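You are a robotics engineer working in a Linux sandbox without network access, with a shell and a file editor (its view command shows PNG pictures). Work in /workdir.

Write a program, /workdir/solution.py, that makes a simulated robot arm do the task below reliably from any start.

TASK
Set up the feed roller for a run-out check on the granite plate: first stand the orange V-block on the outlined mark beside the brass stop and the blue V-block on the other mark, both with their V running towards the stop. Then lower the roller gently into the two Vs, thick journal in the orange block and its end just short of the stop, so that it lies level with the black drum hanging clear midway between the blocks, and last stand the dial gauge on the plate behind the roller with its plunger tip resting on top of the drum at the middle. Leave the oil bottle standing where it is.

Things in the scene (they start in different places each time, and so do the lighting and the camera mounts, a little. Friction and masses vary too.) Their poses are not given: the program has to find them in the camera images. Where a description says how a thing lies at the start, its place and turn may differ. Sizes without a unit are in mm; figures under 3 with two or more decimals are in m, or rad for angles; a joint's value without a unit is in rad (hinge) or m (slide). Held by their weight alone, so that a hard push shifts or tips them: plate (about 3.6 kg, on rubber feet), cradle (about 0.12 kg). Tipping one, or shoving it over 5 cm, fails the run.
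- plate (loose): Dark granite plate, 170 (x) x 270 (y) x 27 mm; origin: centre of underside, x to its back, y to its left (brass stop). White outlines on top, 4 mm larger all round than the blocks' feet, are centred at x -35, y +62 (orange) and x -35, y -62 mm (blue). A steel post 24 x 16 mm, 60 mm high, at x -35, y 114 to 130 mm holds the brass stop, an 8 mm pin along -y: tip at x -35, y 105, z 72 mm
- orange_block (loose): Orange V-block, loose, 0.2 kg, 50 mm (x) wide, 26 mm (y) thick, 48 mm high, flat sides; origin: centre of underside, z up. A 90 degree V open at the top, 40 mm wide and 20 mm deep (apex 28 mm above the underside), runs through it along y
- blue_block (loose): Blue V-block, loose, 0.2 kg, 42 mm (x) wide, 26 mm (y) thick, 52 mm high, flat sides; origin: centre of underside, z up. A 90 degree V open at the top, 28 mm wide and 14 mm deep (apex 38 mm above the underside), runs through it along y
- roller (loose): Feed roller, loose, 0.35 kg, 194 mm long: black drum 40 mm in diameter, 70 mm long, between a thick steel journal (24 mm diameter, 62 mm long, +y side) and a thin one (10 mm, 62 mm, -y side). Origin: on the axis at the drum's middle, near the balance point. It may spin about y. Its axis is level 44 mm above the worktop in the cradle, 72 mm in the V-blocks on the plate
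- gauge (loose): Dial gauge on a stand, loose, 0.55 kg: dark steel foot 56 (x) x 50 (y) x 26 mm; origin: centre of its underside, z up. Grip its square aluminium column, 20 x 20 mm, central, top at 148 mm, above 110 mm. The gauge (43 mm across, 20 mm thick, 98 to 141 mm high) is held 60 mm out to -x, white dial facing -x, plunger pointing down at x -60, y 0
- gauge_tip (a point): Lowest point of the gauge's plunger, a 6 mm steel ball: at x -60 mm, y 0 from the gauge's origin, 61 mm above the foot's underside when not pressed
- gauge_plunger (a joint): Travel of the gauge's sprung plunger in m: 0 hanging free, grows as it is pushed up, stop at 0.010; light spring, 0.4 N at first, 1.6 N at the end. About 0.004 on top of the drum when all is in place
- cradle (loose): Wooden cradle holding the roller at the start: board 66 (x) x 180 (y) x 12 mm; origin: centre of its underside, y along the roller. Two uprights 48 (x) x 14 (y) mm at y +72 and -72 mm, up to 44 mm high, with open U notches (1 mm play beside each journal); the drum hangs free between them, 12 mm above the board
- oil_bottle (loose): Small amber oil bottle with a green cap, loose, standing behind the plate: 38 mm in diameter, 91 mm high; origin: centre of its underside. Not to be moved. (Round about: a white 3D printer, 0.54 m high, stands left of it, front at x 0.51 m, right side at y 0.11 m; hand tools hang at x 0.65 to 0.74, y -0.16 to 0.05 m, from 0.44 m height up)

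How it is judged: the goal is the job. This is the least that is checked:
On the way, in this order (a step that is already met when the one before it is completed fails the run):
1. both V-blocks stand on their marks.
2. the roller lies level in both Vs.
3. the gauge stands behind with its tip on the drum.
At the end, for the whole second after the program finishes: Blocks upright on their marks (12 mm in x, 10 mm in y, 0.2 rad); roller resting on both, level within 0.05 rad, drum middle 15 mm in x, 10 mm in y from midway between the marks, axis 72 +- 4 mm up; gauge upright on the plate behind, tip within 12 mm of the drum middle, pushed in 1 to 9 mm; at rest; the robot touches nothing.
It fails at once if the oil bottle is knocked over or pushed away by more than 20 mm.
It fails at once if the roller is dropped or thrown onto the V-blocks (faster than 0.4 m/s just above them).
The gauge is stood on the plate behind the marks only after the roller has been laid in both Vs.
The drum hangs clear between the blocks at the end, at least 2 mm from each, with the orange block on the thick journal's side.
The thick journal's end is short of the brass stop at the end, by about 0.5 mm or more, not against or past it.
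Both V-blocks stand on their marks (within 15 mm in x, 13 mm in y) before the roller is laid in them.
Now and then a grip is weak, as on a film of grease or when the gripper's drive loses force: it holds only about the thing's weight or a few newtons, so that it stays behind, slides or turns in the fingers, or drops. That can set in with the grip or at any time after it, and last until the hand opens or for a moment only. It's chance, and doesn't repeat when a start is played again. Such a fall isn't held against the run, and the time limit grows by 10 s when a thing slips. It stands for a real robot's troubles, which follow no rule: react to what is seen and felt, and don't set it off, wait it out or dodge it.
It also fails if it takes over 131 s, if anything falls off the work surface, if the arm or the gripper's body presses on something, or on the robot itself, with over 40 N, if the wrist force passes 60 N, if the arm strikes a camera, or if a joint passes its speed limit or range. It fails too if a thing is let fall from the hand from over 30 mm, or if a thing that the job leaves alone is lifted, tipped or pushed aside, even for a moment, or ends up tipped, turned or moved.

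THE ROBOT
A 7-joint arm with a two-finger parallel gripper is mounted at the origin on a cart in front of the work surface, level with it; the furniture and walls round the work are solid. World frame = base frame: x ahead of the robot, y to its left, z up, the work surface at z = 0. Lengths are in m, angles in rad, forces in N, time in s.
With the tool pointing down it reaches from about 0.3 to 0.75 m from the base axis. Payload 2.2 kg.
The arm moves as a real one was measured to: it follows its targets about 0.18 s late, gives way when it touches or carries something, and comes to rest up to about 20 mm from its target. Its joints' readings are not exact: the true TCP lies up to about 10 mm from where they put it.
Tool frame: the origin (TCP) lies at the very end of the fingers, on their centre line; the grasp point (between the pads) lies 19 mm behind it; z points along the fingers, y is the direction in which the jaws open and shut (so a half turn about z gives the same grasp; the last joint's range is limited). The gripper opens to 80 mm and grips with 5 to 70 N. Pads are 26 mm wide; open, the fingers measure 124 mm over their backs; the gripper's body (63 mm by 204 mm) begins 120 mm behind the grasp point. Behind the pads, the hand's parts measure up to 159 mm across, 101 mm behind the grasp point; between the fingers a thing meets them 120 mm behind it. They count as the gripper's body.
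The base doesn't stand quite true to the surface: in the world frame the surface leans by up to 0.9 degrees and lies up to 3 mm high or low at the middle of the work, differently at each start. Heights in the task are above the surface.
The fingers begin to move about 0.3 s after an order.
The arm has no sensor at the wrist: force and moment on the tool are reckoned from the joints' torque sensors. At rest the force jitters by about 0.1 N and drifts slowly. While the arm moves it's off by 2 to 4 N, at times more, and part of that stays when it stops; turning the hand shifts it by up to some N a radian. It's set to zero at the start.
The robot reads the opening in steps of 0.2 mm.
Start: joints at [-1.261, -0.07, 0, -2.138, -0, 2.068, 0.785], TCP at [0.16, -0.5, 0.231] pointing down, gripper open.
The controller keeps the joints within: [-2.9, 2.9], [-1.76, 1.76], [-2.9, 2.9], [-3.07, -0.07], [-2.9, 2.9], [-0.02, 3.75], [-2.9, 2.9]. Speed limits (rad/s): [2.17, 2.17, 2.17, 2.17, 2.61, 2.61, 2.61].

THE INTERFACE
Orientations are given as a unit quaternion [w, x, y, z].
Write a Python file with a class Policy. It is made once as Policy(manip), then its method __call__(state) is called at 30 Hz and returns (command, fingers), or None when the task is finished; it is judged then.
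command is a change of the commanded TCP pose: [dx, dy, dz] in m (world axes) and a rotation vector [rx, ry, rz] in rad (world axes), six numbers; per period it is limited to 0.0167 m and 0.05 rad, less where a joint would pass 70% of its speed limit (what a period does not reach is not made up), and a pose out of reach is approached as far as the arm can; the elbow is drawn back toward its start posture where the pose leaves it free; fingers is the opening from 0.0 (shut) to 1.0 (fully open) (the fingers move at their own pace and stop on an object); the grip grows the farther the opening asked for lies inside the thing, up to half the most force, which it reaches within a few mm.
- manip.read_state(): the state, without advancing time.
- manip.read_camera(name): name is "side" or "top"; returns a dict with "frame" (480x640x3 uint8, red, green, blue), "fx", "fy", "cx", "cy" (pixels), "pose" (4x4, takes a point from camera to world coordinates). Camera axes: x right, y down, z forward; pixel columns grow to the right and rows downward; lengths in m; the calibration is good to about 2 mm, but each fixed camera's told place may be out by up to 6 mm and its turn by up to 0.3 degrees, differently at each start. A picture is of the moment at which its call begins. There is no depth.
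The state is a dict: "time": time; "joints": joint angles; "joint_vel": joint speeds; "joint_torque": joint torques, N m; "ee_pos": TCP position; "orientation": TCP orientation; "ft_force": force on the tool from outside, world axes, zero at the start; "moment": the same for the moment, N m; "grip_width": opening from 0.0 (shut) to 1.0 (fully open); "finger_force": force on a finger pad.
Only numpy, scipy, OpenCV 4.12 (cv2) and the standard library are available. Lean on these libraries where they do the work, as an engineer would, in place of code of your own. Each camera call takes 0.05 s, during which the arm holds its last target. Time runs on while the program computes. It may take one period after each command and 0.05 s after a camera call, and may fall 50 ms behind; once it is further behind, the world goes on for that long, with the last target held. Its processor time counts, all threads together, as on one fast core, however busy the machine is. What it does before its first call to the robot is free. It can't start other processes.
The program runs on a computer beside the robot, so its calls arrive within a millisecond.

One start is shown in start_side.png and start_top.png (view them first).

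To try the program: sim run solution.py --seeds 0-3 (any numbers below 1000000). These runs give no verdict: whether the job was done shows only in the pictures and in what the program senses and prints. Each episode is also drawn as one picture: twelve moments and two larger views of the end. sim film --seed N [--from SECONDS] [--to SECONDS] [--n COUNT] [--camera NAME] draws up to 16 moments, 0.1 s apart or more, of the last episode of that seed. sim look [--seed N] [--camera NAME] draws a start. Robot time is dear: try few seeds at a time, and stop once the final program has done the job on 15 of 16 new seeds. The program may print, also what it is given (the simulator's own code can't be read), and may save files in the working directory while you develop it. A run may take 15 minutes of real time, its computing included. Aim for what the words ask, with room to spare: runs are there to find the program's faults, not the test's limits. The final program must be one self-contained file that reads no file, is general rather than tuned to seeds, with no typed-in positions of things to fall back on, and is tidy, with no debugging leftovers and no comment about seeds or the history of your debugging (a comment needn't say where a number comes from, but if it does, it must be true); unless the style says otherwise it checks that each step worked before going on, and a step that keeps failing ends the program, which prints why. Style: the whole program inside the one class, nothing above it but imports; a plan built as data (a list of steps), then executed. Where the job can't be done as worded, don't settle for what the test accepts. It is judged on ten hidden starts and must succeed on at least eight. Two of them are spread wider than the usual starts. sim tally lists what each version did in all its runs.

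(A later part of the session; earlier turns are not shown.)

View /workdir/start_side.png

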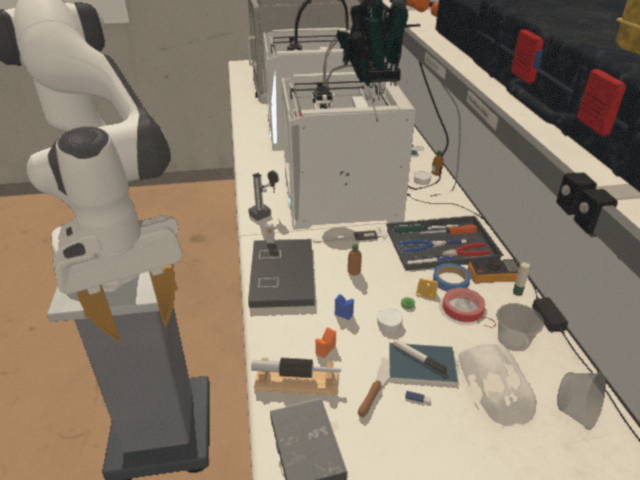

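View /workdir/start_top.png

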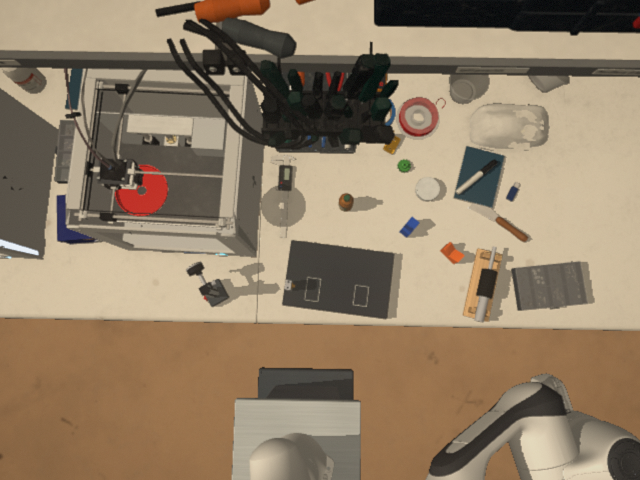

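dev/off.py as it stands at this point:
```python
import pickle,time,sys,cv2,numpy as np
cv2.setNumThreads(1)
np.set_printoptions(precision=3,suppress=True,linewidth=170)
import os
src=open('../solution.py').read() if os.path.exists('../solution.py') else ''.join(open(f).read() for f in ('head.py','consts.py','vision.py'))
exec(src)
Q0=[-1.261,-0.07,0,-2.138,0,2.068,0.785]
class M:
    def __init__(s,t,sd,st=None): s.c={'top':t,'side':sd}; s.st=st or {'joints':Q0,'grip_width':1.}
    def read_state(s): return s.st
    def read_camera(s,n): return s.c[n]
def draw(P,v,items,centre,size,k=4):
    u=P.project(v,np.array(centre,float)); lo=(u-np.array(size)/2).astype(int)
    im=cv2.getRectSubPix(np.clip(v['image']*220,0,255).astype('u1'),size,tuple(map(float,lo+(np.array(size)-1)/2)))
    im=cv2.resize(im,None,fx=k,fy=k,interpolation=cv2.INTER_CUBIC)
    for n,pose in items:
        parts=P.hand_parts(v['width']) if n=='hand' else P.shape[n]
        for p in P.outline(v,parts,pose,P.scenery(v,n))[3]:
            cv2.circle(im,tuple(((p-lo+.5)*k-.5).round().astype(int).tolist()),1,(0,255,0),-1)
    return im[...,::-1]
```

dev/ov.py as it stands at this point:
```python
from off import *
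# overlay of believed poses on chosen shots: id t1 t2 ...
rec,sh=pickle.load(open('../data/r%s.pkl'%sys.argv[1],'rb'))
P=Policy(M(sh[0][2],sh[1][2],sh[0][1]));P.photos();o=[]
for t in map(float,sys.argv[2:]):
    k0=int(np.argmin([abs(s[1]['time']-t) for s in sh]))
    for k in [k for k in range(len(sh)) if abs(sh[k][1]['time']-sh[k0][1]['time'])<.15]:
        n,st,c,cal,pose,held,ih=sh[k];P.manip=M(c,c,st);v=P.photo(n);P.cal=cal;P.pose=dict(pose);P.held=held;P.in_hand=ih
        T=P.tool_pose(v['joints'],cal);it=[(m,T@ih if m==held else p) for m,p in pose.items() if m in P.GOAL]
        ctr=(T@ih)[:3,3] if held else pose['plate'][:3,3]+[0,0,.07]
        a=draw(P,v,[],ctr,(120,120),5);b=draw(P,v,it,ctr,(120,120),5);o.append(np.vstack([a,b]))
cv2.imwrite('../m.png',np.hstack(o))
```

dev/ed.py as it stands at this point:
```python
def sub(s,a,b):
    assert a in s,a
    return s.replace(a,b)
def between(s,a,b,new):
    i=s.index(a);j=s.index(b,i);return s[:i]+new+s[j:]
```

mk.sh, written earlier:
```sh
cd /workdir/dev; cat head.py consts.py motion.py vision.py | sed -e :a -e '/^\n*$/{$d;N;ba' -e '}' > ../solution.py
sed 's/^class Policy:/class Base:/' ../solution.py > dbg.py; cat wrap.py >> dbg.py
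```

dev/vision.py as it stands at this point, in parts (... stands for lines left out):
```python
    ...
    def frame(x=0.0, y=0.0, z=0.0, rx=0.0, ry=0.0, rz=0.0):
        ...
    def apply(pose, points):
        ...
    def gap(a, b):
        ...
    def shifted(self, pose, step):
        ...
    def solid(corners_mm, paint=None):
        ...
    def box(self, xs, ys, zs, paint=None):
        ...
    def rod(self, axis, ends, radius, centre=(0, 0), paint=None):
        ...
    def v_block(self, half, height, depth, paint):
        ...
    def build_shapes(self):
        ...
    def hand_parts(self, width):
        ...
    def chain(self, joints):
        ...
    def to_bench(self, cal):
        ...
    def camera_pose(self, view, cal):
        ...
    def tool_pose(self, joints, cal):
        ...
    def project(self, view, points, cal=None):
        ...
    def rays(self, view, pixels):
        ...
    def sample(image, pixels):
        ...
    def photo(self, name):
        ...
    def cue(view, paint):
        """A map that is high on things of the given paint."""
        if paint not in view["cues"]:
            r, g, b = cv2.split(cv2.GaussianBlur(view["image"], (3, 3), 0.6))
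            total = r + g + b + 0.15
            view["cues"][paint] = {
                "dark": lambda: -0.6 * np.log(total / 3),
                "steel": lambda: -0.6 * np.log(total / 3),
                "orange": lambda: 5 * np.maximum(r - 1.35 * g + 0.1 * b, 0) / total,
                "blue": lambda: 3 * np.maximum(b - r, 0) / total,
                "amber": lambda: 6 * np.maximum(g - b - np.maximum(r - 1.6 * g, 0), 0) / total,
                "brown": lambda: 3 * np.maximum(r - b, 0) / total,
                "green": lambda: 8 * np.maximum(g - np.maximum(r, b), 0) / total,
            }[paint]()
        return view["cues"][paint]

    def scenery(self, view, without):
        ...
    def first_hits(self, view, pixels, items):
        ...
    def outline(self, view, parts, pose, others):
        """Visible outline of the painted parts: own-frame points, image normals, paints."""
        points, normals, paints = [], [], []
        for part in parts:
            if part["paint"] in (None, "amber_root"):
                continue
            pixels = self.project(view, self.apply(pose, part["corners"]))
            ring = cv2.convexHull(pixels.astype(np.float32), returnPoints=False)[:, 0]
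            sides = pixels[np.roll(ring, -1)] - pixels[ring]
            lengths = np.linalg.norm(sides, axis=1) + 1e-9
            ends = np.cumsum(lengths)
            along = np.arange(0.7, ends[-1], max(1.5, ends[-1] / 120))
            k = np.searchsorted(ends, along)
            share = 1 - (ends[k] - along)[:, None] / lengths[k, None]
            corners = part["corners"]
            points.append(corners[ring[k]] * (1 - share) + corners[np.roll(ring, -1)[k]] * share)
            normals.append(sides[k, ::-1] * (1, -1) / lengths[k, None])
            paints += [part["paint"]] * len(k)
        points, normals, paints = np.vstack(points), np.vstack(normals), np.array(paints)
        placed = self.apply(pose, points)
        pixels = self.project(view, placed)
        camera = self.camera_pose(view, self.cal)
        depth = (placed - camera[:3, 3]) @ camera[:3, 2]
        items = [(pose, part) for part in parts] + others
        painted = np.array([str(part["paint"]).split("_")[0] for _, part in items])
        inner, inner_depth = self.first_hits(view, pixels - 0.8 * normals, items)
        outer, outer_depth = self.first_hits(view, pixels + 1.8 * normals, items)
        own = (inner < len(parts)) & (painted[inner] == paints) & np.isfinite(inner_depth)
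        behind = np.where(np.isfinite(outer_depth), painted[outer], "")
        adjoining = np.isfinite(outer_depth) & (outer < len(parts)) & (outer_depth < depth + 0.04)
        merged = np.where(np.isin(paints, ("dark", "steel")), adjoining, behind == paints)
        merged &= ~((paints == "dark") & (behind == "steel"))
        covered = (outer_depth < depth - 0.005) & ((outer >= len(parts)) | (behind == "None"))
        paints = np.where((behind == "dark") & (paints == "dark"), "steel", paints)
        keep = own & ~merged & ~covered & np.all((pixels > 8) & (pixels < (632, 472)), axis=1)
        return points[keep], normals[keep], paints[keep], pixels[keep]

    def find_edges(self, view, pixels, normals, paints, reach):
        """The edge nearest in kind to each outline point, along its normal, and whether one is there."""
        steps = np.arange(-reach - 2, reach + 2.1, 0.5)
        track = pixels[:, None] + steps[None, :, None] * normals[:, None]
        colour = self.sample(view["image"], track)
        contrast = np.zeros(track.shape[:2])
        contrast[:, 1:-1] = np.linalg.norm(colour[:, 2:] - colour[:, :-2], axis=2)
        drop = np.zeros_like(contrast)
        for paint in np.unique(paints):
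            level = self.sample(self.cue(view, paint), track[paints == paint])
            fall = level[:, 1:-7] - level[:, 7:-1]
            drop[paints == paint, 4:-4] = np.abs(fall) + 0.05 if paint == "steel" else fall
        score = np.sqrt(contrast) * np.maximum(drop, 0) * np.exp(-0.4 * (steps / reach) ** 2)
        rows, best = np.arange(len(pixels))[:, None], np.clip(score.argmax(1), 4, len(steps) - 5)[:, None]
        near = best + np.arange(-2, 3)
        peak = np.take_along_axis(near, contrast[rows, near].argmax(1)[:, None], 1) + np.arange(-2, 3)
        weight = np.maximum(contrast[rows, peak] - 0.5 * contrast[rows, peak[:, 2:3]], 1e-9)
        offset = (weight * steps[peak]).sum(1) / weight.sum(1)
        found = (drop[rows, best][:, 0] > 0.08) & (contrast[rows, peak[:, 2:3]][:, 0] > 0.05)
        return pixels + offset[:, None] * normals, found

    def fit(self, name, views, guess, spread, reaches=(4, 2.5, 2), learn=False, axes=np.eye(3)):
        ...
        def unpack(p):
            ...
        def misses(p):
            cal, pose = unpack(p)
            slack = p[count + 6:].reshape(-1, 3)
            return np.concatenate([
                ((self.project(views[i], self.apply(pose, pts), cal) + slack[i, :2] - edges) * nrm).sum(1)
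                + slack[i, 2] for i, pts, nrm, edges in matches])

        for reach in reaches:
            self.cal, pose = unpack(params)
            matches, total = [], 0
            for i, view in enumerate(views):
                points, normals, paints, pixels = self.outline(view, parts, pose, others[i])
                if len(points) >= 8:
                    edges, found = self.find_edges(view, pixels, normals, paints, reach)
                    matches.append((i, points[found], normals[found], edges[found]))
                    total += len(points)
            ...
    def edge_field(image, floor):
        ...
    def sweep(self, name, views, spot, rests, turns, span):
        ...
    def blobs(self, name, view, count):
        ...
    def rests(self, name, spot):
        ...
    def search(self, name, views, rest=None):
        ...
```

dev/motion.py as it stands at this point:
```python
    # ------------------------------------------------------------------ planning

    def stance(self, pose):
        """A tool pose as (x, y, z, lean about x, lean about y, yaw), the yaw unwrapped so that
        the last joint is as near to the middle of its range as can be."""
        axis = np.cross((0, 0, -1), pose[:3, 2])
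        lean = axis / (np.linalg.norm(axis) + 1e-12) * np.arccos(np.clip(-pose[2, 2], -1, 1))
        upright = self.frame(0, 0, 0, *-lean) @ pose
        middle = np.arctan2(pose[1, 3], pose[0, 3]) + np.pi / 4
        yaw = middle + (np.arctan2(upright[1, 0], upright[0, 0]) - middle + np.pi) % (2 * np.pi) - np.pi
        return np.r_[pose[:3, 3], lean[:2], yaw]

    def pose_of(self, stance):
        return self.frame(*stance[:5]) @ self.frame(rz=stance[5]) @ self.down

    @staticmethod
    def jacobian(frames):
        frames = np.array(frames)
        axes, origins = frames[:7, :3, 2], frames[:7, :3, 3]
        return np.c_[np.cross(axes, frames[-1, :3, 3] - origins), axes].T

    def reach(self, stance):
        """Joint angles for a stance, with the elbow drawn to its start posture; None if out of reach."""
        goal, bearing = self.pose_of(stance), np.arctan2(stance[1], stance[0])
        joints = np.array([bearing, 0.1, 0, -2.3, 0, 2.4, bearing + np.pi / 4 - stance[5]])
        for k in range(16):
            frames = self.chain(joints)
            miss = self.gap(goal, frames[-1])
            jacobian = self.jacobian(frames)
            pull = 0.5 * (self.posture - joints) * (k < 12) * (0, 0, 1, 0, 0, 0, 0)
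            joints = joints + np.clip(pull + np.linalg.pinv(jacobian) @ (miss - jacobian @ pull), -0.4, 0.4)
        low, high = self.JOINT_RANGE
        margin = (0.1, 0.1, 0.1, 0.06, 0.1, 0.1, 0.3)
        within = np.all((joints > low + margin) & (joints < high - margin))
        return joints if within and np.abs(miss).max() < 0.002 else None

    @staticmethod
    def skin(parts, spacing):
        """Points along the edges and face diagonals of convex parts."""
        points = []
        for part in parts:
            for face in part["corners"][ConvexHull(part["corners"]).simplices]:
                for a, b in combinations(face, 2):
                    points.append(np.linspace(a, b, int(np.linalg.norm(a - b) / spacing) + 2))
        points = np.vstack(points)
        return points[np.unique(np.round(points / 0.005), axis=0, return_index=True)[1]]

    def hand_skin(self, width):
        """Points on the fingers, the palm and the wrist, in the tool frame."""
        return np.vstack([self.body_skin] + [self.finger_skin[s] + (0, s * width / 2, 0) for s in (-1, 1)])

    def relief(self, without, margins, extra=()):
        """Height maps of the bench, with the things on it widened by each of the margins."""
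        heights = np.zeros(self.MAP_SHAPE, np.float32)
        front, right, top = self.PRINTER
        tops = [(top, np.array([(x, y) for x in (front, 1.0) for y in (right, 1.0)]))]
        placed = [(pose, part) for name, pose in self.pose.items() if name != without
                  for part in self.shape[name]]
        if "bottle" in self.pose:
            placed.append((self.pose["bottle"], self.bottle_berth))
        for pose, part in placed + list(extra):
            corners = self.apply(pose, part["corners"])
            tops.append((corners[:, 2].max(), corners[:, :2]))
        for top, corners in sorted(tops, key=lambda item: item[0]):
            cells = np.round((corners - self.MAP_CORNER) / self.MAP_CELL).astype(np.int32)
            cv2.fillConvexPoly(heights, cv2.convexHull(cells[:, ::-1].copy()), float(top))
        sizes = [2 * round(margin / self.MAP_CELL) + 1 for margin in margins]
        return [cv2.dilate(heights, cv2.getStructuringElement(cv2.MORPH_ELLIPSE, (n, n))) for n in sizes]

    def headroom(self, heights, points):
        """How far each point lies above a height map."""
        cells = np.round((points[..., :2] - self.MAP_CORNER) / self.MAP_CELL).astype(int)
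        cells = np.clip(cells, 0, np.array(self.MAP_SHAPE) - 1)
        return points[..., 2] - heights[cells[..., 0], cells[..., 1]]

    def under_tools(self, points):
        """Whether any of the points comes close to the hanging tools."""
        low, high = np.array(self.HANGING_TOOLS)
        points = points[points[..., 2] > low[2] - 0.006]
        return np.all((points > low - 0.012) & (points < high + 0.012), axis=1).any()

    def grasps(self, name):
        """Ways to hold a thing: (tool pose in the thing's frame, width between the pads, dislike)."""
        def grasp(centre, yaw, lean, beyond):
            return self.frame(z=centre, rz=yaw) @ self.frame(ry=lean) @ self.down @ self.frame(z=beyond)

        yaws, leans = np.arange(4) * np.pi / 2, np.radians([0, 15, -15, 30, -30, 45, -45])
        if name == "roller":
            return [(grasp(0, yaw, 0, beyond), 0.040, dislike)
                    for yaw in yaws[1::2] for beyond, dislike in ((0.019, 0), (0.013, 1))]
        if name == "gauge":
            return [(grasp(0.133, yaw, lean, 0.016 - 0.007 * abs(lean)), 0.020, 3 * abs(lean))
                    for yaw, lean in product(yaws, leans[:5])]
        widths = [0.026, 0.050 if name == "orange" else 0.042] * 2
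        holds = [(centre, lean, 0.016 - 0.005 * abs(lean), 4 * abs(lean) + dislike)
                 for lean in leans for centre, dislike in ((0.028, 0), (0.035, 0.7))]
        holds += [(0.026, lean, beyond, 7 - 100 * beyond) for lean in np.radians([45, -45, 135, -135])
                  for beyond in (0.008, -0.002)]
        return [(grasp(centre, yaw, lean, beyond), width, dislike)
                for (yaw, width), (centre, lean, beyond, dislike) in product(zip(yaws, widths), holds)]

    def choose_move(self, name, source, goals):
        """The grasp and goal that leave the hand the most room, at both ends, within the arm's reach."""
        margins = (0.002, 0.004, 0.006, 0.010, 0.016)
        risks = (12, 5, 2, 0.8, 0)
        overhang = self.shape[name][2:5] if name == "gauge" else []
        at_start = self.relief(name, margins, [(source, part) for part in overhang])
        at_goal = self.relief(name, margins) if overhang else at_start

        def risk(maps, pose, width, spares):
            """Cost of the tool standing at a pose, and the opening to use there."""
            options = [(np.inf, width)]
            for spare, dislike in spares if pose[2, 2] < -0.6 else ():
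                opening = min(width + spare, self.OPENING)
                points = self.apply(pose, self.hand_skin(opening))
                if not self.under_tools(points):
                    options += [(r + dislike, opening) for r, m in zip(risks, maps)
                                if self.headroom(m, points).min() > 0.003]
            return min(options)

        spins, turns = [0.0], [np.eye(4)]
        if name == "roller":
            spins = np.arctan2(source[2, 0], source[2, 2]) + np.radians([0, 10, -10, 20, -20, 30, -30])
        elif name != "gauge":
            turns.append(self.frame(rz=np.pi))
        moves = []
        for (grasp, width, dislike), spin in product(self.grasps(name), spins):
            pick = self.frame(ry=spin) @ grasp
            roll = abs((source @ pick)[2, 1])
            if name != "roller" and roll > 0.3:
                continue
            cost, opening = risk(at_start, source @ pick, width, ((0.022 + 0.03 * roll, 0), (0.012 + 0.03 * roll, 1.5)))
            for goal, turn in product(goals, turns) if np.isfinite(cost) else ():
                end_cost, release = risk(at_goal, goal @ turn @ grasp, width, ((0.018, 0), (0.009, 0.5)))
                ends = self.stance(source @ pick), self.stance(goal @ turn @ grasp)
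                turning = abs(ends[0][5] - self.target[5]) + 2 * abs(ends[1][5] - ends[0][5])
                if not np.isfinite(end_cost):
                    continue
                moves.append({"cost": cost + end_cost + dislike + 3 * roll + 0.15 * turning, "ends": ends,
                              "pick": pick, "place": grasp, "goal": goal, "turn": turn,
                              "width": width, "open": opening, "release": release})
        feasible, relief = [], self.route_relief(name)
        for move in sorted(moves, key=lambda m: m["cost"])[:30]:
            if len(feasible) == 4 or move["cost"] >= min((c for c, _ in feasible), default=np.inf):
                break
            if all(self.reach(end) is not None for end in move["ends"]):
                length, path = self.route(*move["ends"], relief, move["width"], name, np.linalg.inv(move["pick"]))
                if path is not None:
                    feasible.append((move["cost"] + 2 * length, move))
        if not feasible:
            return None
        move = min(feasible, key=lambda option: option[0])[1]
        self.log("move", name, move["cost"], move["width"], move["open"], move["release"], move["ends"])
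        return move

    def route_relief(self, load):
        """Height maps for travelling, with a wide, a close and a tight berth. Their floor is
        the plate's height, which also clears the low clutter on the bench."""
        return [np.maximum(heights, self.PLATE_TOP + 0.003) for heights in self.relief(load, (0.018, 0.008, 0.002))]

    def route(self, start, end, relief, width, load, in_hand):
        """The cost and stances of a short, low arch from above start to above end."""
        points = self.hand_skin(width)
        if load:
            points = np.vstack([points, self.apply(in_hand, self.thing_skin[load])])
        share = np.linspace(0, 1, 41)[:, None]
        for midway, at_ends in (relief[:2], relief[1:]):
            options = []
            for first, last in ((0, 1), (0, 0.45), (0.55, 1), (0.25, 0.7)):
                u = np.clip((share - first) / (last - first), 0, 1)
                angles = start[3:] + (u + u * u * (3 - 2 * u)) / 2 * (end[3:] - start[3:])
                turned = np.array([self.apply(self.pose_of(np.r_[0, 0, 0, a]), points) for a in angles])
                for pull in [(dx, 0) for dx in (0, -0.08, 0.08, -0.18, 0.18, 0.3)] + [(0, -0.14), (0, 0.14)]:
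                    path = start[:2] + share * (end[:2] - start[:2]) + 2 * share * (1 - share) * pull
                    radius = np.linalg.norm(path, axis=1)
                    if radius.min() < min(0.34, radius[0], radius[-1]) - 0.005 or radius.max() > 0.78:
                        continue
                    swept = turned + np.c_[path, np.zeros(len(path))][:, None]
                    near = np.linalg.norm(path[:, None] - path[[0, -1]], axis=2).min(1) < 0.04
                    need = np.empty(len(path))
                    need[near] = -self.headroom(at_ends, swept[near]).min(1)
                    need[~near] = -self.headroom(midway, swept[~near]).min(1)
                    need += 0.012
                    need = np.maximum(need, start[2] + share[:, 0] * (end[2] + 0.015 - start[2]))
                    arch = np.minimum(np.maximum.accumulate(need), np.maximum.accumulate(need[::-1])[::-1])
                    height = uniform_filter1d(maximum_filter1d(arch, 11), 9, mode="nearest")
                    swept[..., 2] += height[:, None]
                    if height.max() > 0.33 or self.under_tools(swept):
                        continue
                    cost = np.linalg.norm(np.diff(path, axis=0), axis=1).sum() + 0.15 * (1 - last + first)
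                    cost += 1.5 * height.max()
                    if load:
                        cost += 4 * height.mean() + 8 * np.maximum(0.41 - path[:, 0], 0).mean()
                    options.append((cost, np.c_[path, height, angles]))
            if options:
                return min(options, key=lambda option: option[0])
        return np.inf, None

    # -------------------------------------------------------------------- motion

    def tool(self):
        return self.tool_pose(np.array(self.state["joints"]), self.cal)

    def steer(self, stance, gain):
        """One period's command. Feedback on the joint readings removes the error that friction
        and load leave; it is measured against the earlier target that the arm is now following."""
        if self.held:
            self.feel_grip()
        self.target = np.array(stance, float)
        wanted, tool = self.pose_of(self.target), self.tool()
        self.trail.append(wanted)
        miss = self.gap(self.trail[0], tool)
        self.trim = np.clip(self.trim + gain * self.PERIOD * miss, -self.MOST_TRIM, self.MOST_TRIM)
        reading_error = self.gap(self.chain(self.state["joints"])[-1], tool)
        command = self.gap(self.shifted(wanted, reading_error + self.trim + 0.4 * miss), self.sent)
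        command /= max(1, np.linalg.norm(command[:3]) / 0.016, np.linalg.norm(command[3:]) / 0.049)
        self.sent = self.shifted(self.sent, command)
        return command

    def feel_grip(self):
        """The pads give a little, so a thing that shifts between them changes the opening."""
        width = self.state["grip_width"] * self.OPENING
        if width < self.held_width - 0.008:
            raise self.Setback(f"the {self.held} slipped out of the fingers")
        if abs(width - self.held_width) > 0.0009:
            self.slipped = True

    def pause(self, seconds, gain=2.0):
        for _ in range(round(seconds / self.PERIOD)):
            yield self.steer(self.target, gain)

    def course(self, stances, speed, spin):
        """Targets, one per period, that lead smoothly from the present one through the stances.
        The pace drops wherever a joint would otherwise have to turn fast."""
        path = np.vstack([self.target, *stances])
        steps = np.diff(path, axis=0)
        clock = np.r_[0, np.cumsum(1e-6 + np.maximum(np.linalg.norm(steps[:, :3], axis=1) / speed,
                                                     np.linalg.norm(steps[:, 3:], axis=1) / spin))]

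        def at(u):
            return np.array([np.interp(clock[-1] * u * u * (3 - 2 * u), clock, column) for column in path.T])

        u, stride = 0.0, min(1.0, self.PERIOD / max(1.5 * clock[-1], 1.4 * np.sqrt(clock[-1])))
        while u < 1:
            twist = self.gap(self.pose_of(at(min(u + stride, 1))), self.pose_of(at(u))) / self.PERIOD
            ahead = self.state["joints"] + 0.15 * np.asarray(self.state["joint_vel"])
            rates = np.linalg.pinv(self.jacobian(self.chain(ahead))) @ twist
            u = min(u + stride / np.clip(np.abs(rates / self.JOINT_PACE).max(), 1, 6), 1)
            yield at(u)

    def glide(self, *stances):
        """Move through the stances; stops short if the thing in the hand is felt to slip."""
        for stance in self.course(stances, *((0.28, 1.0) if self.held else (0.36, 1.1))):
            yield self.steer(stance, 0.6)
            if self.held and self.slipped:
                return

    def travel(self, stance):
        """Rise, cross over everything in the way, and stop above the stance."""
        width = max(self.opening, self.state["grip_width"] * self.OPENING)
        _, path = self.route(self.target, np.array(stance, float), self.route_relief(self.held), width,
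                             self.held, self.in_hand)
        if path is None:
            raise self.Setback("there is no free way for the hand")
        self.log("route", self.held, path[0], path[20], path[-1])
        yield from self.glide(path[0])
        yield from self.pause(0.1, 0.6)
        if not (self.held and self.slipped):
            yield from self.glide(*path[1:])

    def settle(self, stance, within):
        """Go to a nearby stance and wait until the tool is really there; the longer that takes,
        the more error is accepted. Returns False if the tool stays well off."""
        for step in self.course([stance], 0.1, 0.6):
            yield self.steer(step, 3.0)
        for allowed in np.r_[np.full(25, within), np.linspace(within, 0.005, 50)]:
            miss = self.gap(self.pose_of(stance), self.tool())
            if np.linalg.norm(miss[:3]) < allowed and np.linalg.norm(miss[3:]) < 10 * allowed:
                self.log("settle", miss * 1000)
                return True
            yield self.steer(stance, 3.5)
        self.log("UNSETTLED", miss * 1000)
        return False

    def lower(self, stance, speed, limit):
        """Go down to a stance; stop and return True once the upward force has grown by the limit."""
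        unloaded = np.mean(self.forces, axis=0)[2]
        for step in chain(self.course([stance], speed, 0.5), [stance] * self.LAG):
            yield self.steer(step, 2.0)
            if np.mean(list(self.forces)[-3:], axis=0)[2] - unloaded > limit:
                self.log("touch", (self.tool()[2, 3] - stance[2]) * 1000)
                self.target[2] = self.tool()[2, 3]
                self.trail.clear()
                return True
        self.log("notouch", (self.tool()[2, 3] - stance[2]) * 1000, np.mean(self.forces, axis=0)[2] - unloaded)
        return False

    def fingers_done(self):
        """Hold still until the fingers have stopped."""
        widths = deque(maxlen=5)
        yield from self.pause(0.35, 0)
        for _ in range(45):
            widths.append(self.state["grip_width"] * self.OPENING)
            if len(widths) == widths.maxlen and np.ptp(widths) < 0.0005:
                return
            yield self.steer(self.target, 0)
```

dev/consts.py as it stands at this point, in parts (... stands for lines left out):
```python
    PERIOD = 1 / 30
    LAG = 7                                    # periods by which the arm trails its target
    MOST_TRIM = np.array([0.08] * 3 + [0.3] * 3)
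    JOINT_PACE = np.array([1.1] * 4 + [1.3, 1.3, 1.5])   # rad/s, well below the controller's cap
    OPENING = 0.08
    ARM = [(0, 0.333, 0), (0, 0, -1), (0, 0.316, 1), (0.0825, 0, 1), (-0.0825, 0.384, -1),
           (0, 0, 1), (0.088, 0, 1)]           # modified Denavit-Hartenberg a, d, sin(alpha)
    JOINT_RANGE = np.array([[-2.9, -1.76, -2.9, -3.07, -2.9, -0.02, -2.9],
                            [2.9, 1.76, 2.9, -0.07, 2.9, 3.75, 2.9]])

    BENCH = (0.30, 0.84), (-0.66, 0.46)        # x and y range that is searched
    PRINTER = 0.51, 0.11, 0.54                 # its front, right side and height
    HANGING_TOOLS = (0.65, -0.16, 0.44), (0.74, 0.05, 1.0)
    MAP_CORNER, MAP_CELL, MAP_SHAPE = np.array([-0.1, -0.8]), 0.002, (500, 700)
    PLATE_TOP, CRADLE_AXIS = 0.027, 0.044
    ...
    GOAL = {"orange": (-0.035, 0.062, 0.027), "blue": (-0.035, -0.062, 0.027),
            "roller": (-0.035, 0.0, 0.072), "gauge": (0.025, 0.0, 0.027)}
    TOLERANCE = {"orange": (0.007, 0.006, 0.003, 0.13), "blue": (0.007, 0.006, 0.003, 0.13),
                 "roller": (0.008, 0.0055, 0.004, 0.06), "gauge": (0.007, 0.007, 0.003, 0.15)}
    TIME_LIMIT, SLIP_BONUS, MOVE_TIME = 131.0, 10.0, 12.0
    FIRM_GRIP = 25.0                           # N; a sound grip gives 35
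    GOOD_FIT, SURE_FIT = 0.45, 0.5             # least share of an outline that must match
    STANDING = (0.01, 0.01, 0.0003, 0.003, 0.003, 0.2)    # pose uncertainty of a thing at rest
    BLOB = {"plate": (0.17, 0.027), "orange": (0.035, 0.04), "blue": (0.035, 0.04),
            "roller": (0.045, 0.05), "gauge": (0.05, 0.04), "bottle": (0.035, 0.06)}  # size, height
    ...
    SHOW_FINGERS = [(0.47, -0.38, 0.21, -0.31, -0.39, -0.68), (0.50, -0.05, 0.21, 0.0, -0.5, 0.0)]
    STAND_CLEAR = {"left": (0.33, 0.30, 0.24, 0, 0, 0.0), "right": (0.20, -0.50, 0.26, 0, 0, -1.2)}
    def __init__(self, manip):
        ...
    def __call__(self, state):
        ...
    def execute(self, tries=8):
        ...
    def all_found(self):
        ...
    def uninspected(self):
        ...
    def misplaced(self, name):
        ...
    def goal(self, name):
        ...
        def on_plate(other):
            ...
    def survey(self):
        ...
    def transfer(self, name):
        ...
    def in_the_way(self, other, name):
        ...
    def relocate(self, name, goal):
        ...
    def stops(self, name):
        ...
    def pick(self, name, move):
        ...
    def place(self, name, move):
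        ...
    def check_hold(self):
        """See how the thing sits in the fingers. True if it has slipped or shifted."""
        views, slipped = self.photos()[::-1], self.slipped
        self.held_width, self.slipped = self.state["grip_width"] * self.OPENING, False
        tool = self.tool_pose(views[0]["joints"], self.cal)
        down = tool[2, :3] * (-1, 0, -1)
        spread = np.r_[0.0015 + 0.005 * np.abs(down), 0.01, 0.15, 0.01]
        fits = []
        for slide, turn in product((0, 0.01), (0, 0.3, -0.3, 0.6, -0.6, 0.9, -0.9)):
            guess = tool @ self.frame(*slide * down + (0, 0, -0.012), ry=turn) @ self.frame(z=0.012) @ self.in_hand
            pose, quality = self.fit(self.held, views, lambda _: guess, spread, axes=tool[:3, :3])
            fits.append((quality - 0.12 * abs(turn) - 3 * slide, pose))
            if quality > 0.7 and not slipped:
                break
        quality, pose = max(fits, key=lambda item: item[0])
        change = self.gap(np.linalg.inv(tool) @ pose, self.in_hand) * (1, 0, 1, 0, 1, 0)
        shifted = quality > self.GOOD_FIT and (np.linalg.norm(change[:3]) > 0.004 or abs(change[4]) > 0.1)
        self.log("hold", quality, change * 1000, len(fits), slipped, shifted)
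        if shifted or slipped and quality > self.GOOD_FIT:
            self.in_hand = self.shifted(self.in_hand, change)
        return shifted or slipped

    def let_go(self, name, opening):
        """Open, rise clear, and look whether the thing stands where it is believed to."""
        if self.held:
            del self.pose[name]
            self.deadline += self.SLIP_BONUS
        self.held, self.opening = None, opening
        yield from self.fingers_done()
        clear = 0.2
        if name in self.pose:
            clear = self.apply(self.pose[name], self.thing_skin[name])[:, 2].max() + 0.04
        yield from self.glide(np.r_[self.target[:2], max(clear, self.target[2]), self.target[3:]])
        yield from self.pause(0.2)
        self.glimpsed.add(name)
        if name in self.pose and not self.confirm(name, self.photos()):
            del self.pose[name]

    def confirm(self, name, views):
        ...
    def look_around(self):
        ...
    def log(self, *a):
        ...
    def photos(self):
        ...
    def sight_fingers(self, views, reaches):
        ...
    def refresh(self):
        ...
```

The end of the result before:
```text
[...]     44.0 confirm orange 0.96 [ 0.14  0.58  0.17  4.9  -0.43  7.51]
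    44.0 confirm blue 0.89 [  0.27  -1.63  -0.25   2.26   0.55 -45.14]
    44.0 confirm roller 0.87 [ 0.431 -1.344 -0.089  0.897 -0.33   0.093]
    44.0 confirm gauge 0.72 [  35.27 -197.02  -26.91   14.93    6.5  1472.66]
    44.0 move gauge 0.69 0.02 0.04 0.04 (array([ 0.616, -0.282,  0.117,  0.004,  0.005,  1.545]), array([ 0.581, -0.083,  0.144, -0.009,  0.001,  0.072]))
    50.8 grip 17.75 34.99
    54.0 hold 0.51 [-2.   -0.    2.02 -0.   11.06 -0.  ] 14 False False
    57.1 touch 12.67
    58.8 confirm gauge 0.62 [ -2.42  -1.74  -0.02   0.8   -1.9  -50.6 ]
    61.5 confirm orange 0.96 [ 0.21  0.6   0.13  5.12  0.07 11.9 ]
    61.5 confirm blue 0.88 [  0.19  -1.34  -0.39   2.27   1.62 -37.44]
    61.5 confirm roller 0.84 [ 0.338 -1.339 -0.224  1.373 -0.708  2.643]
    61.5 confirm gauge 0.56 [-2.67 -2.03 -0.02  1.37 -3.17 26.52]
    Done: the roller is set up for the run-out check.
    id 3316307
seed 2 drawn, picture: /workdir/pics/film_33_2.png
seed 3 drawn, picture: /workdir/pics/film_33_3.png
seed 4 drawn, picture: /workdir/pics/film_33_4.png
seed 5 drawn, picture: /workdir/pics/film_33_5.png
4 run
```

```bash
cd /workdir/dev; cat > trk.py <<'E'
from off import *
for k in sys.argv[1:]:
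    rec,sh=pickle.load(open('../data/r%s.pkl'%k,'rb'))
    t=np.array([r[0]['time'] for r in rec]);tg=np.array([r[1] for r in rec]);ac=np.array([r[2] for r in rec]);v=np.abs([r[0]['joint_vel'] for r in rec])/([2.17]*4+[2.61]*3)
    e=np.array([ac[i,:3]-tg[max(0,i-16):i+1,:3][np.argmin(np.linalg.norm(tg[max(0,i-16):i+1,:3]-ac[i,:3],axis=1))] for i in range(len(t))])*1e3
    n=np.linalg.norm(e,axis=1);i=np.unravel_index(v.argmax(),v.shape);print(k,'speed',v.max().round(2),'t',t[i[0]].round(1),'joint',i[1]+1,'q',rec[i[0]][0]['joints'])
    for i in range(5,len(t)-5):
        if n[i]>8 and n[i]==n[max(0,i-15):i+15].max(): print('   ',t[i].round(1),e[i].round(0),rec[i][3],tg[i].round(2))
E
python3 trk.py 3370448 3345703 3693692 3316307; python3 ov.py 3345703 39.3 14.4
```

View /workdir/m.png

```text
3370448 speed 0.53 t 37.1 joint 7 q [-0.433  0.109 -0.046 -2.312  0.011  2.43   1.543]
    2.2 [ -1. -10.  -5.] None [ 0.29 -0.45  0.22 -0.13 -0.17 -1.01]
    3.5 [-4.  4. -7.] None [ 0.47 -0.38  0.21 -0.31 -0.39 -0.68]
    4.2 [11.  0. -4.] None [ 0.48 -0.22  0.21 -0.16 -0.44 -0.36]
    7.0 [-9. -0.  3.] None [ 0.47 -0.15  0.16 -0.   -0.31 -0.54]
    12.0 [ 4. -3. -7.] orange [ 0.43 -0.21  0.05 -0.    0.   -1.51]
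    18.2 [ 9. -2.  0.] None [ 0.45 -0.    0.11 -0.12  0.01 -1.69]
    24.1 [ 3.  2. -9.] blue [ 0.47 -0.19  0.05 -0.   -0.   -1.64]
    29.0 [ 9. -3.  2.] None [ 0.43 -0.12  0.12 -0.   -0.   -1.69]
    37.0 [ 8.  2. -3.] roller [ 0.45 -0.21  0.09 -0.01  0.   -1.36]
    42.3 [ 9. -2.  2.] None [ 0.44 -0.06  0.13 -0.01 -0.   -1.7 ]
    49.1 [ 0. -3. -7.] gauge [ 0.4   0.14  0.2   0.   -0.    0.01]
3345703 speed 0.57 t 7.0 joint 2 q [-0.268 -0.024 -0.045 -2.4    0.171  2.656  0.149]
    2.2 [ 7. -7. -6.] None [ 0.29 -0.45  0.22 -0.13 -0.17 -1.01]
    4.2 [11. -0. -5.] None [ 0.48 -0.22  0.21 -0.16 -0.44 -0.36]
    6.8 [-8. -1.  6.] None [ 0.57 -0.18  0.13 -0.   -0.23  0.21]
    12.9 [ 2.  5. -9.] orange [ 0.57 -0.23  0.05 -0.   -0.    0.66]
    18.7 [ 9. -3.  1.] None [ 0.44 -0.08  0.11 -0.   -0.    1.6 ]
    20.2 [-5.  1.  8.] None [ 0.51 -0.25  0.08 -0.   -0.    1.23]
    25.9 [ 3.  0. -8.] blue [ 0.51 -0.32  0.05 -0.   -0.    0.62]
    31.4 [10. -2.  2.] None [ 0.45 -0.2   0.12 -0.   -0.    0.02]
    32.8 [-6. -2.  7.] None [ 0.47 -0.37  0.08 -0.    0.   -0.35]
    38.2 [ 7.  2. -6.] roller [ 0.46 -0.28  0.09 -0.   -0.   -1.33]
    43.9 [ 9. -3.  3.] None [ 0.44 -0.14  0.13 -0.   -0.   -1.55]
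    53.3 [ 3. -7.  3.] None [ 0.32 -0.1   0.24  0.   -0.   -0.44]
    57.1 [10. -0. -3.] None [ 0.23 -0.4   0.27  0.   -0.   -1.07]
    58.7 [-8. -2.  3.] None [ 0.38  0.09  0.17  0.   -0.   -0.04]
    63.7 [ 4. -1. -9.] gauge [ 0.41  0.13  0.16  0.   -0.    0.09]
    64.4 [ 1. -7. -4.] gauge [ 0.43 -0.    0.22  0.   -0.    0.  ]
    72.5 [8. 4. 3.] None [ 0.41  0.01  0.23 -0.   -0.   -1.06]
3693692 speed 0.58 t 58.3 joint 7 q [-0.14  -0.392  0.316 -2.399  0.116  2.026  0.114]
    2.3 [ 8. -7. -3.] None [ 0.29 -0.45  0.22 -0.13 -0.17 -1.01]
    3.6 [ -7.   4. -11.] None [ 0.47 -0.38  0.21 -0.31 -0.39 -0.68]
    7.1 [-14.  -2.   5.] None [ 0.44  0.12  0.09  0.   -0.06  0.34]
    11.4 [ 8. -4. -9.] orange [ 0.44  0.01  0.12 -0.    0.01  0.09]
    18.1 [ 2. -7.  4.] None [ 0.57 -0.22  0.07 -0.    0.    0.53]
    22.5 [ -0.  -2. -10.] blue [ 0.54 -0.24  0.05 -0.    0.    0.37]
    28.7 [-7. -1. 10.] None [ 0.47 -0.43  0.16  0.15 -0.02 -0.1 ]
    34.4 [  0.  -2. -10.] roller [ 0.42 -0.42  0.06  0.15 -0.02 -0.29]
    36.2 [-10.   8.   2.] roller [ 0.44 -0.16  0.09 -0.    0.   -1.55]
    56.2 [ 8. -3. -3.] None [ 0.5  -0.15  0.21 -0.01  0.    1.59]
    57.6 [12.  0.  2.] None [ 0.46 -0.04  0.23 -0.01  0.    1.27]
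3316307 speed 0.67 t 7.7 joint 7 q [-0.273 -0.348  0.801 -2.739  0.301  2.581  1.812]
    2.2 [ 8. -7. -6.] None [ 0.29 -0.45  0.22 -0.13 -0.17 -1.01]
    3.5 [-7.  3. -8.] None [ 0.47 -0.38  0.21 -0.31 -0.39 -0.68]
    4.2 [11. -1. -5.] None [ 0.48 -0.22  0.21 -0.16 -0.44 -0.36]
    7.5 [-13.   1.  -1.] None [ 0.39  0.19  0.09  0.   -0.08 -0.83]
    12.0 [ 4.  0. -8.] orange [ 0.35  0.18  0.05  0.    0.   -0.98]
    18.8 [8. 1. 1.] None [ 0.44 -0.16  0.07 -0.   -0.   -1.31]
    27.8 [ 8. -2.  2.] None [ 0.52 -0.15  0.12 -0.    0.   -1.5 ]
    34.6 [ 1. -0. -9.] roller [ 0.46 -0.31  0.05 -0.   -0.   -0.11]
    35.5 [ 7.  3. -2.] roller [ 0.47 -0.2   0.09 -0.   -0.   -0.92]
    42.4 [6. 4. 4.] None [ 0.36  0.06  0.2  -0.    0.   -0.95]
    45.3 [8. 4. 0.] None [0.37 0.19 0.25 0.   0.   0.14]
    46.2 [-8.  0.  1.] None [ 0.48 -0.08  0.2   0.    0.    0.84]
    53.1 [7. 6. 0.] gauge [ 0.59 -0.18  0.22 -0.01  0.    0.35]
    60.2 [6. 4. 5.] None [ 0.38  0.08  0.24 -0.01 -0.    0.04]
    61.1 [-7.  4.  5.] None [ 0.33  0.3   0.26 -0.   -0.    0.  ]
```

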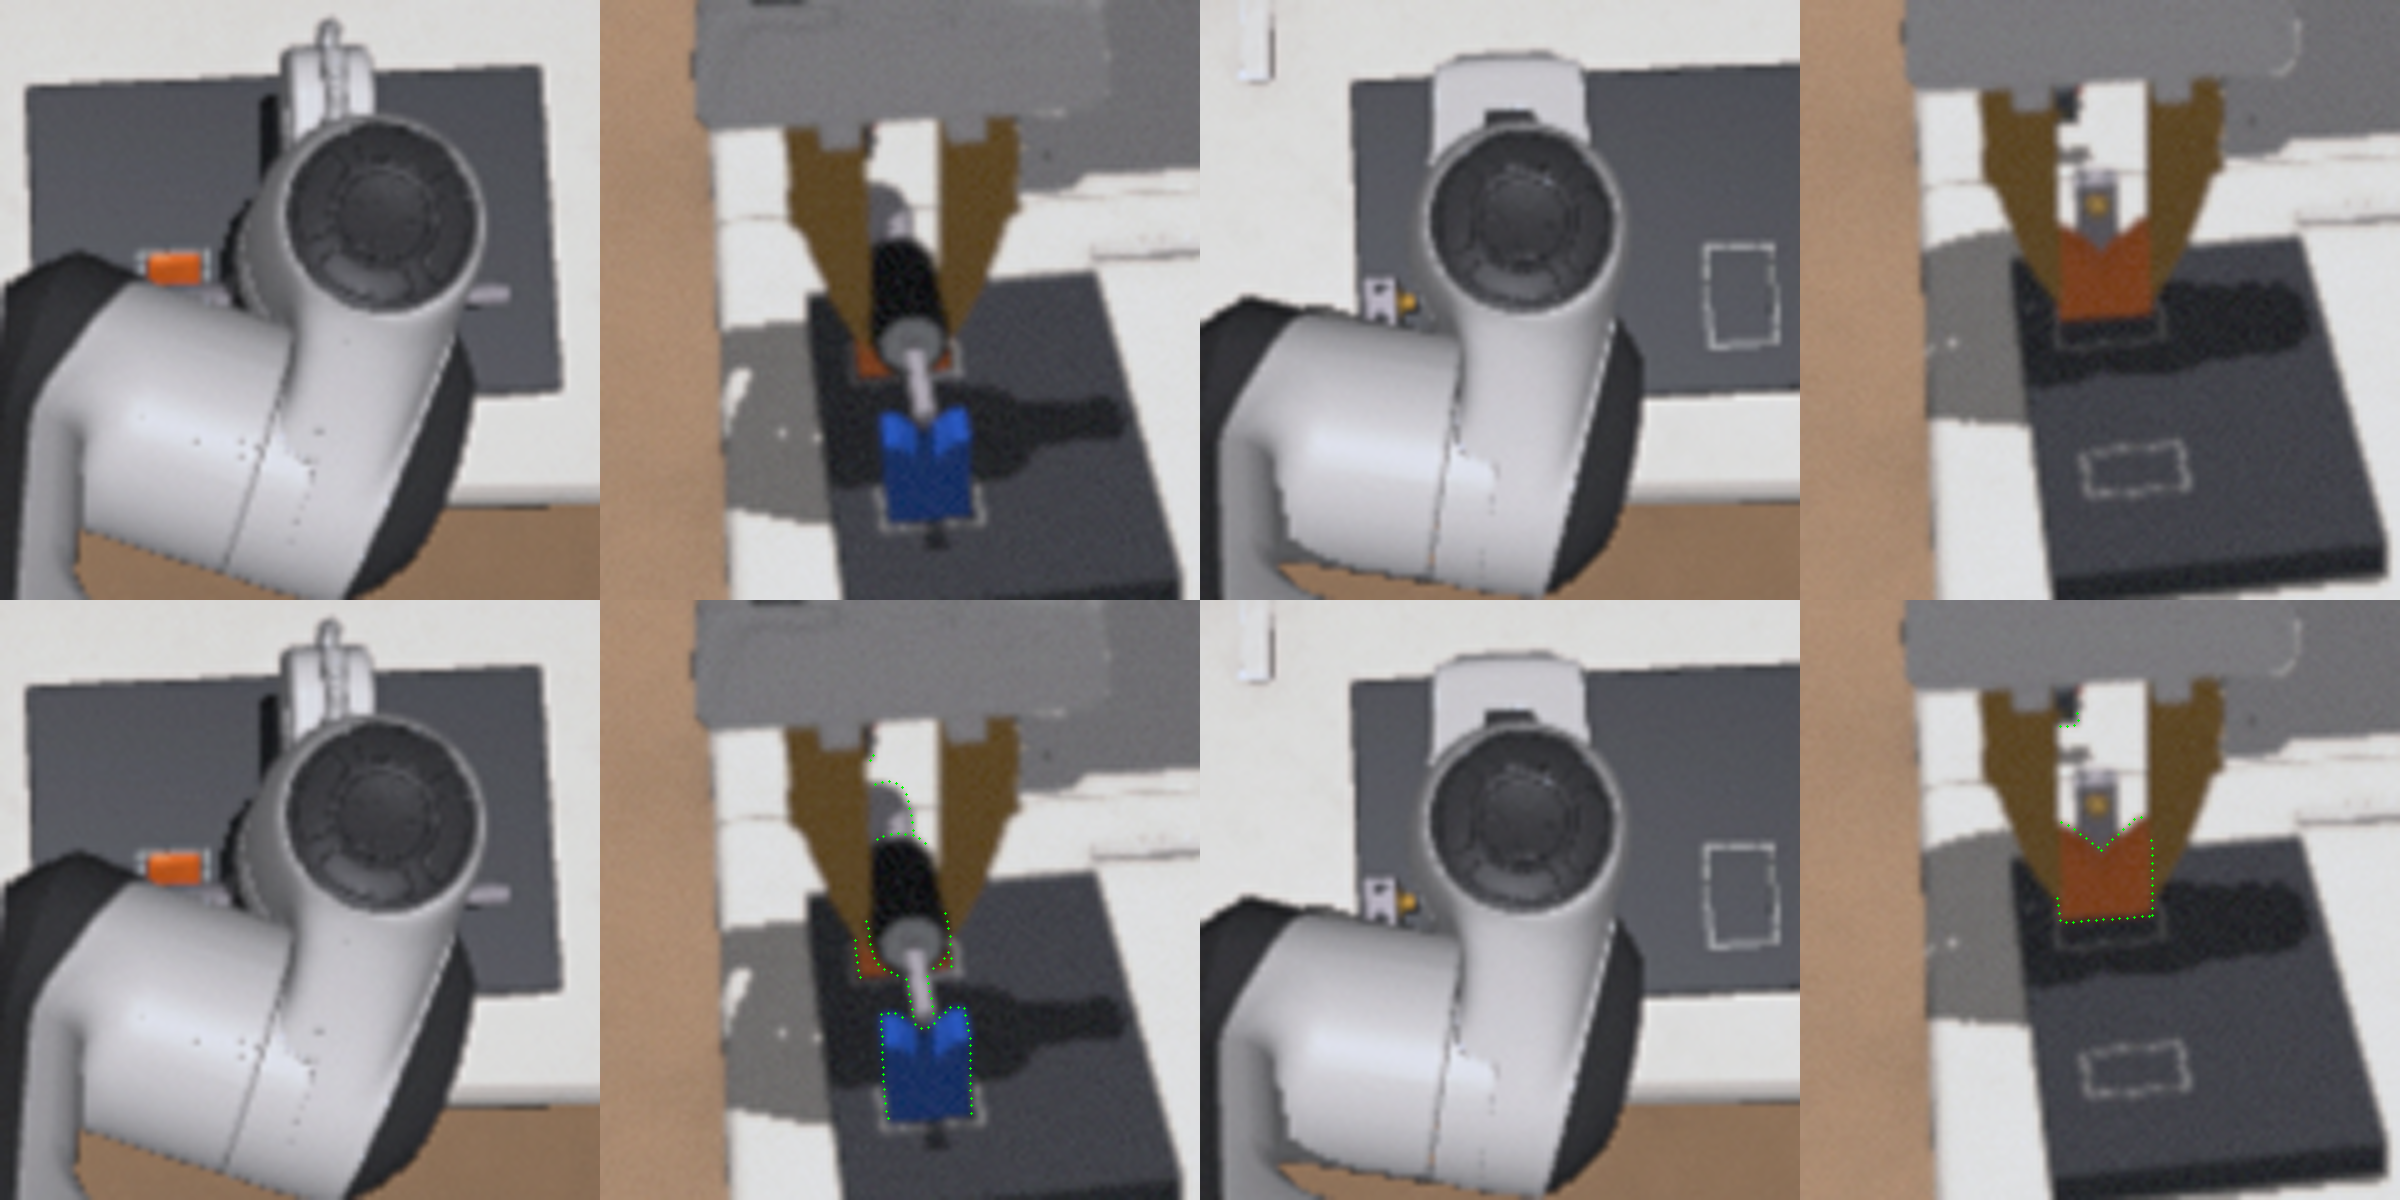

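```bash
cd /workdir/dev; python3 - <<'E'
from ed import *
s=open('vision.py').read()
s=sub(s,'''(paints == "dark"), "steel", paints)''','''(paints == "dark"), "faint", paints)''')
s=sub(s,'''                "steel": lambda: -0.6 * np.log(total / 3),
''','')
s=sub(s,'''            level = self.sample(self.cue(view, paint), track[paints == paint])
            fall = level[:, 1:-7] - level[:, 7:-1]
            drop[paints == paint, 4:-4] = np.abs(fall) + 0.05 if paint == "steel" else fall''','''            either_way = paint in ("steel", "faint")
            level = self.sample(self.cue(view, "dark" if either_way else paint), track[paints == paint])
            fall = level[:, 1:-7] - level[:, 7:-1]
            drop[paints == paint, 4:-4] = np.abs(fall) + 0.05 if either_way else fall''')
s=sub(s,"total += len(points)",'total += np.sum(found | (paints != "faint"))')
open('vision.py','w').write(s)

s=open('motion.py').read()
s=sub(s,'''        for stance in self.course(stances, *((0.28, 1.0) if self.held else (0.36, 1.1))):
            yield self.steer(stance, 0.6)
            if self.held and self.slipped:
                return
''','''        for stance in self.course(stances, *((0.2, 0.9) if self.held else (0.3, 1.1))):
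            yield self.steer(stance, 1.0)
            if self.held and self.slipped:
                return

    def rise(self, height):
        """Go straight up to a height, slowly while the fingers are still among things."""
        def up(z):
            return np.r_[self.target[:2], max(z, self.target[2]), self.target[3:]]

        slow_end = height if height < self.target[2] + 0.05 else self.target[2] + 0.035
        for stance in self.course([up(slow_end)], 0.06, 1.0):
            yield self.steer(stance, 2.5)
            if self.held and self.slipped:
                return
        yield from self.glide(up(height))
''')
s=sub(s,'''        yield from self.glide(path[0])
        yield from self.pause(0.1, 0.6)
''','''        yield from self.rise(path[0, 2])
        yield from self.pause(0.15)
''')
s=sub(s,"need += 0.012","need += 0.013")
s=sub(s,"abs(width - self.held_width) > 0.0009:","abs(width - self.held_width) > 0.0009:")
open('motion.py','w').write(s)

s=open('consts.py').read()
s=sub(s,"yield from self.glide(np.r_[self.target[:2], max(clear, self.target[2]), self.target[3:]])","yield from self.rise(clear)")
s=sub(s,"[1.3, 1.3, 1.5]","[1.3] * 3")
s=between(s,"        spread = np.r_[0.0015","    def let_go",'''        fits = []
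        for turn, slide in product((None, 0, 0.35, -0.35, 0.7, -0.7), (0, 0.009)):
            guess = tool @ self.frame(*slide * down + (0, 0, -0.012), ry=turn or 0) @ self.frame(z=0.012) @ self.in_hand
            spread = np.r_[0.001 + 0.005 * np.abs(down), 0.01, 0.01 if turn is None else 0.15, 0.01]
            pose, quality = self.fit(self.held, views, lambda _: guess, spread, axes=tool[:3, :3])
            fits.append((quality - (0 if turn is None else 0.08 + 0.05 * abs(turn)) - 3 * slide, pose))
            if quality > 0.7 and not slipped:
                break
        quality, pose = max(fits, key=lambda item: item[0])
        change = self.gap(np.linalg.inv(tool) @ pose, self.in_hand) * (1, 0, 1, 0, 1, 0)
        shifted = quality > self.GOOD_FIT and (np.linalg.norm(change[:3]) > 0.005 or abs(change[4]) > 0.15)
        self.log("hold", quality, change * 1000, len(fits), slipped, shifted)
        if shifted or slipped and quality > self.GOOD_FIT:
            self.in_hand = self.shifted(self.in_hand, change)
        return shifted or slipped

''')
open('consts.py','w').write(s)
E
sh mk.sh; cat > t7.py <<'E'
from off import *
rng=np.random.default_rng(0)
for k in sys.argv[1:]:
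    rec,sh=pickle.load(open('../data/r%s.pkl'%k,'rb'));P=Policy(M(sh[0][2],sh[1][2],sh[0][1]));P.photos();V=[]
    for n,st,c,cal,pose,held,ih in sh[-2:]:
        P.manip=M(c,c,st);V.append(P.photo(n));P.cal=cal;P.pose=dict(pose)
    for n in P.GOAL:
        p0=P.pose.pop(n);p,q=P.fit(n,V,lambda _:p0,P.STANDING);w=[]
        for j in range(20):
            a=rng.uniform(0,7);g=P.shifted(p0,np.r_[np.array([np.cos(a),np.sin(a)])*rng.uniform(.012,.04),0,0,0,rng.normal()*.2]);pp,qq=P.fit(n,V,lambda _:g,P.STANDING)
            if np.linalg.norm(P.gap(pp,p)[:3])>.005:w.append(qq)
        t0=time.process_time();ps,qs=P.search(n,V)
        print(k,n,'right %.2f wrong'%q,np.sort(w)[-3:],'search %.2f'%qs,P.gap(ps,p)*[1e3,1e3,1e3,1,1,1] if ps is not None else None,round(time.process_time()-t0,1));P.pose[n]=p0
E
OMP_NUM_THREADS=1 python3 t7.py 3370448 3345703 3693692 3316307 3723582; sim tally | tail -4
```

```text
3370448 orange right 0.92 wrong [0.    0.    0.548] search 0.96 [ 0.018  0.107 48.308  0.383  3.118 -0.011] 0.6
3370448 blue right 0.90 wrong [0.51  0.521 0.551] search 0.91 [ 0.233  0.114 -0.903  0.011 -0.001  0.015] 0.4
3370448 roller right 0.89 wrong [0.418 0.428 0.436] search 0.89 [ 0.036  0.442 -1.275  0.013 -0.     0.   ] 0.6
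3370448 gauge right 0.65 wrong [0.396 0.502 0.545] search 0.40 [-52.993 -13.984  -0.377   0.008   0.006   1.277] 0.7
3345703 orange right 0.92 wrong [0.227 0.24  0.243] search 0.92 [-0.041  0.123  0.395  0.003 -0.002 -3.139] 0.6
3345703 blue right 0.95 wrong [0.446 0.521 0.561] search 0.96 [-0.04   0.118 -0.07   0.003  0.001  0.001] 0.3
3345703 roller right 0.85 wrong [0.413 0.422 0.425] search 0.84 [ 0.027  0.096 -0.759  0.005  0.001  0.001] 0.6
3345703 gauge right 0.64 wrong [0.356 0.433 0.442] search 0.62 [-0.12   0.547  0.073  0.005  0.002  0.01 ] 0.8
3693692 orange right 0.92 wrong [0.156 0.172 0.549] search 0.94 [ 0.027  0.043  0.108  0.001 -0.001  0.001] 0.6
3693692 blue right 0.92 wrong [0.387 0.569 0.579] search 0.92 [ 0.045  0.101 -0.129  0.003 -0.001 -0.   ] 0.3
3693692 roller right 0.88 wrong [0.635 0.637 0.681] search 0.88 [ 0.02   0.148 -0.911  0.003 -0.003  0.   ] 0.6
3693692 gauge right 0.61 wrong [0.388 0.397 0.458] search 0.43 [-63.827 -15.337   0.112  -0.002  -0.006  -3.034] 0.8
3316307 orange right 0.96 wrong [0.    0.257 0.284] search 0.96 [ 0.033  0.289  0.246  0.004 -0.001 -0.002] 0.6
3316307 blue right 0.88 wrong [0.25  0.254 0.316] search 0.90 [ 0.174  0.36  -0.408  0.007 -0.003 -0.001] 0.3
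3316307 roller right 0.84 wrong [0.435 0.648 0.65 ] search 0.84 [ 0.107  0.146 -0.992  0.008 -0.001  0.001] 0.5
3316307 gauge right 0.58 wrong [0.365 0.372 0.535] search 0.38 [-82.008 -29.535  -0.136   0.006   0.009   1.674] 0.8
3723582 orange right 0.98 wrong [0.   0.   0.37] search 0.98 [-0.035  0.075  0.414  0.007 -0.     0.001] 0.6
3723582 blue right 0.95 wrong [0.341 0.582 0.6  ] search 0.90 [ 0.051  0.375 -0.753 -0.002  0.017  3.14 ] 0.3
3723582 roller right 0.90 wrong [0.38  0.427 0.459] search 0.90 [ 0.101  0.404 -1.025  0.012  0.001  0.001] 0.6
3723582 gauge right 0.68 wrong [0.316 0.336 0.346] search 0.39 [-57.927  -7.378  -0.146   0.007  -0.018  -3.054] 0.7
version 3, dev/dbg.py: 1 runs, on seeds 1; peak wrist force 6 N, highest fall 0 mm, largest shift of a thing to be left alone 3 mm
version 4, dev/dbg.py: 3 runs, on seeds 1-3; peak wrist force 11 N, highest fall 5 mm, largest shift of a thing to be left alone 10 mm
version 5, dev/dbg.py: 4 runs, on seeds 2-5; peak wrist force 8 N, highest fall 0 mm, largest shift of a thing to be left alone 0 mm
The program as it stands hasn't run.
```

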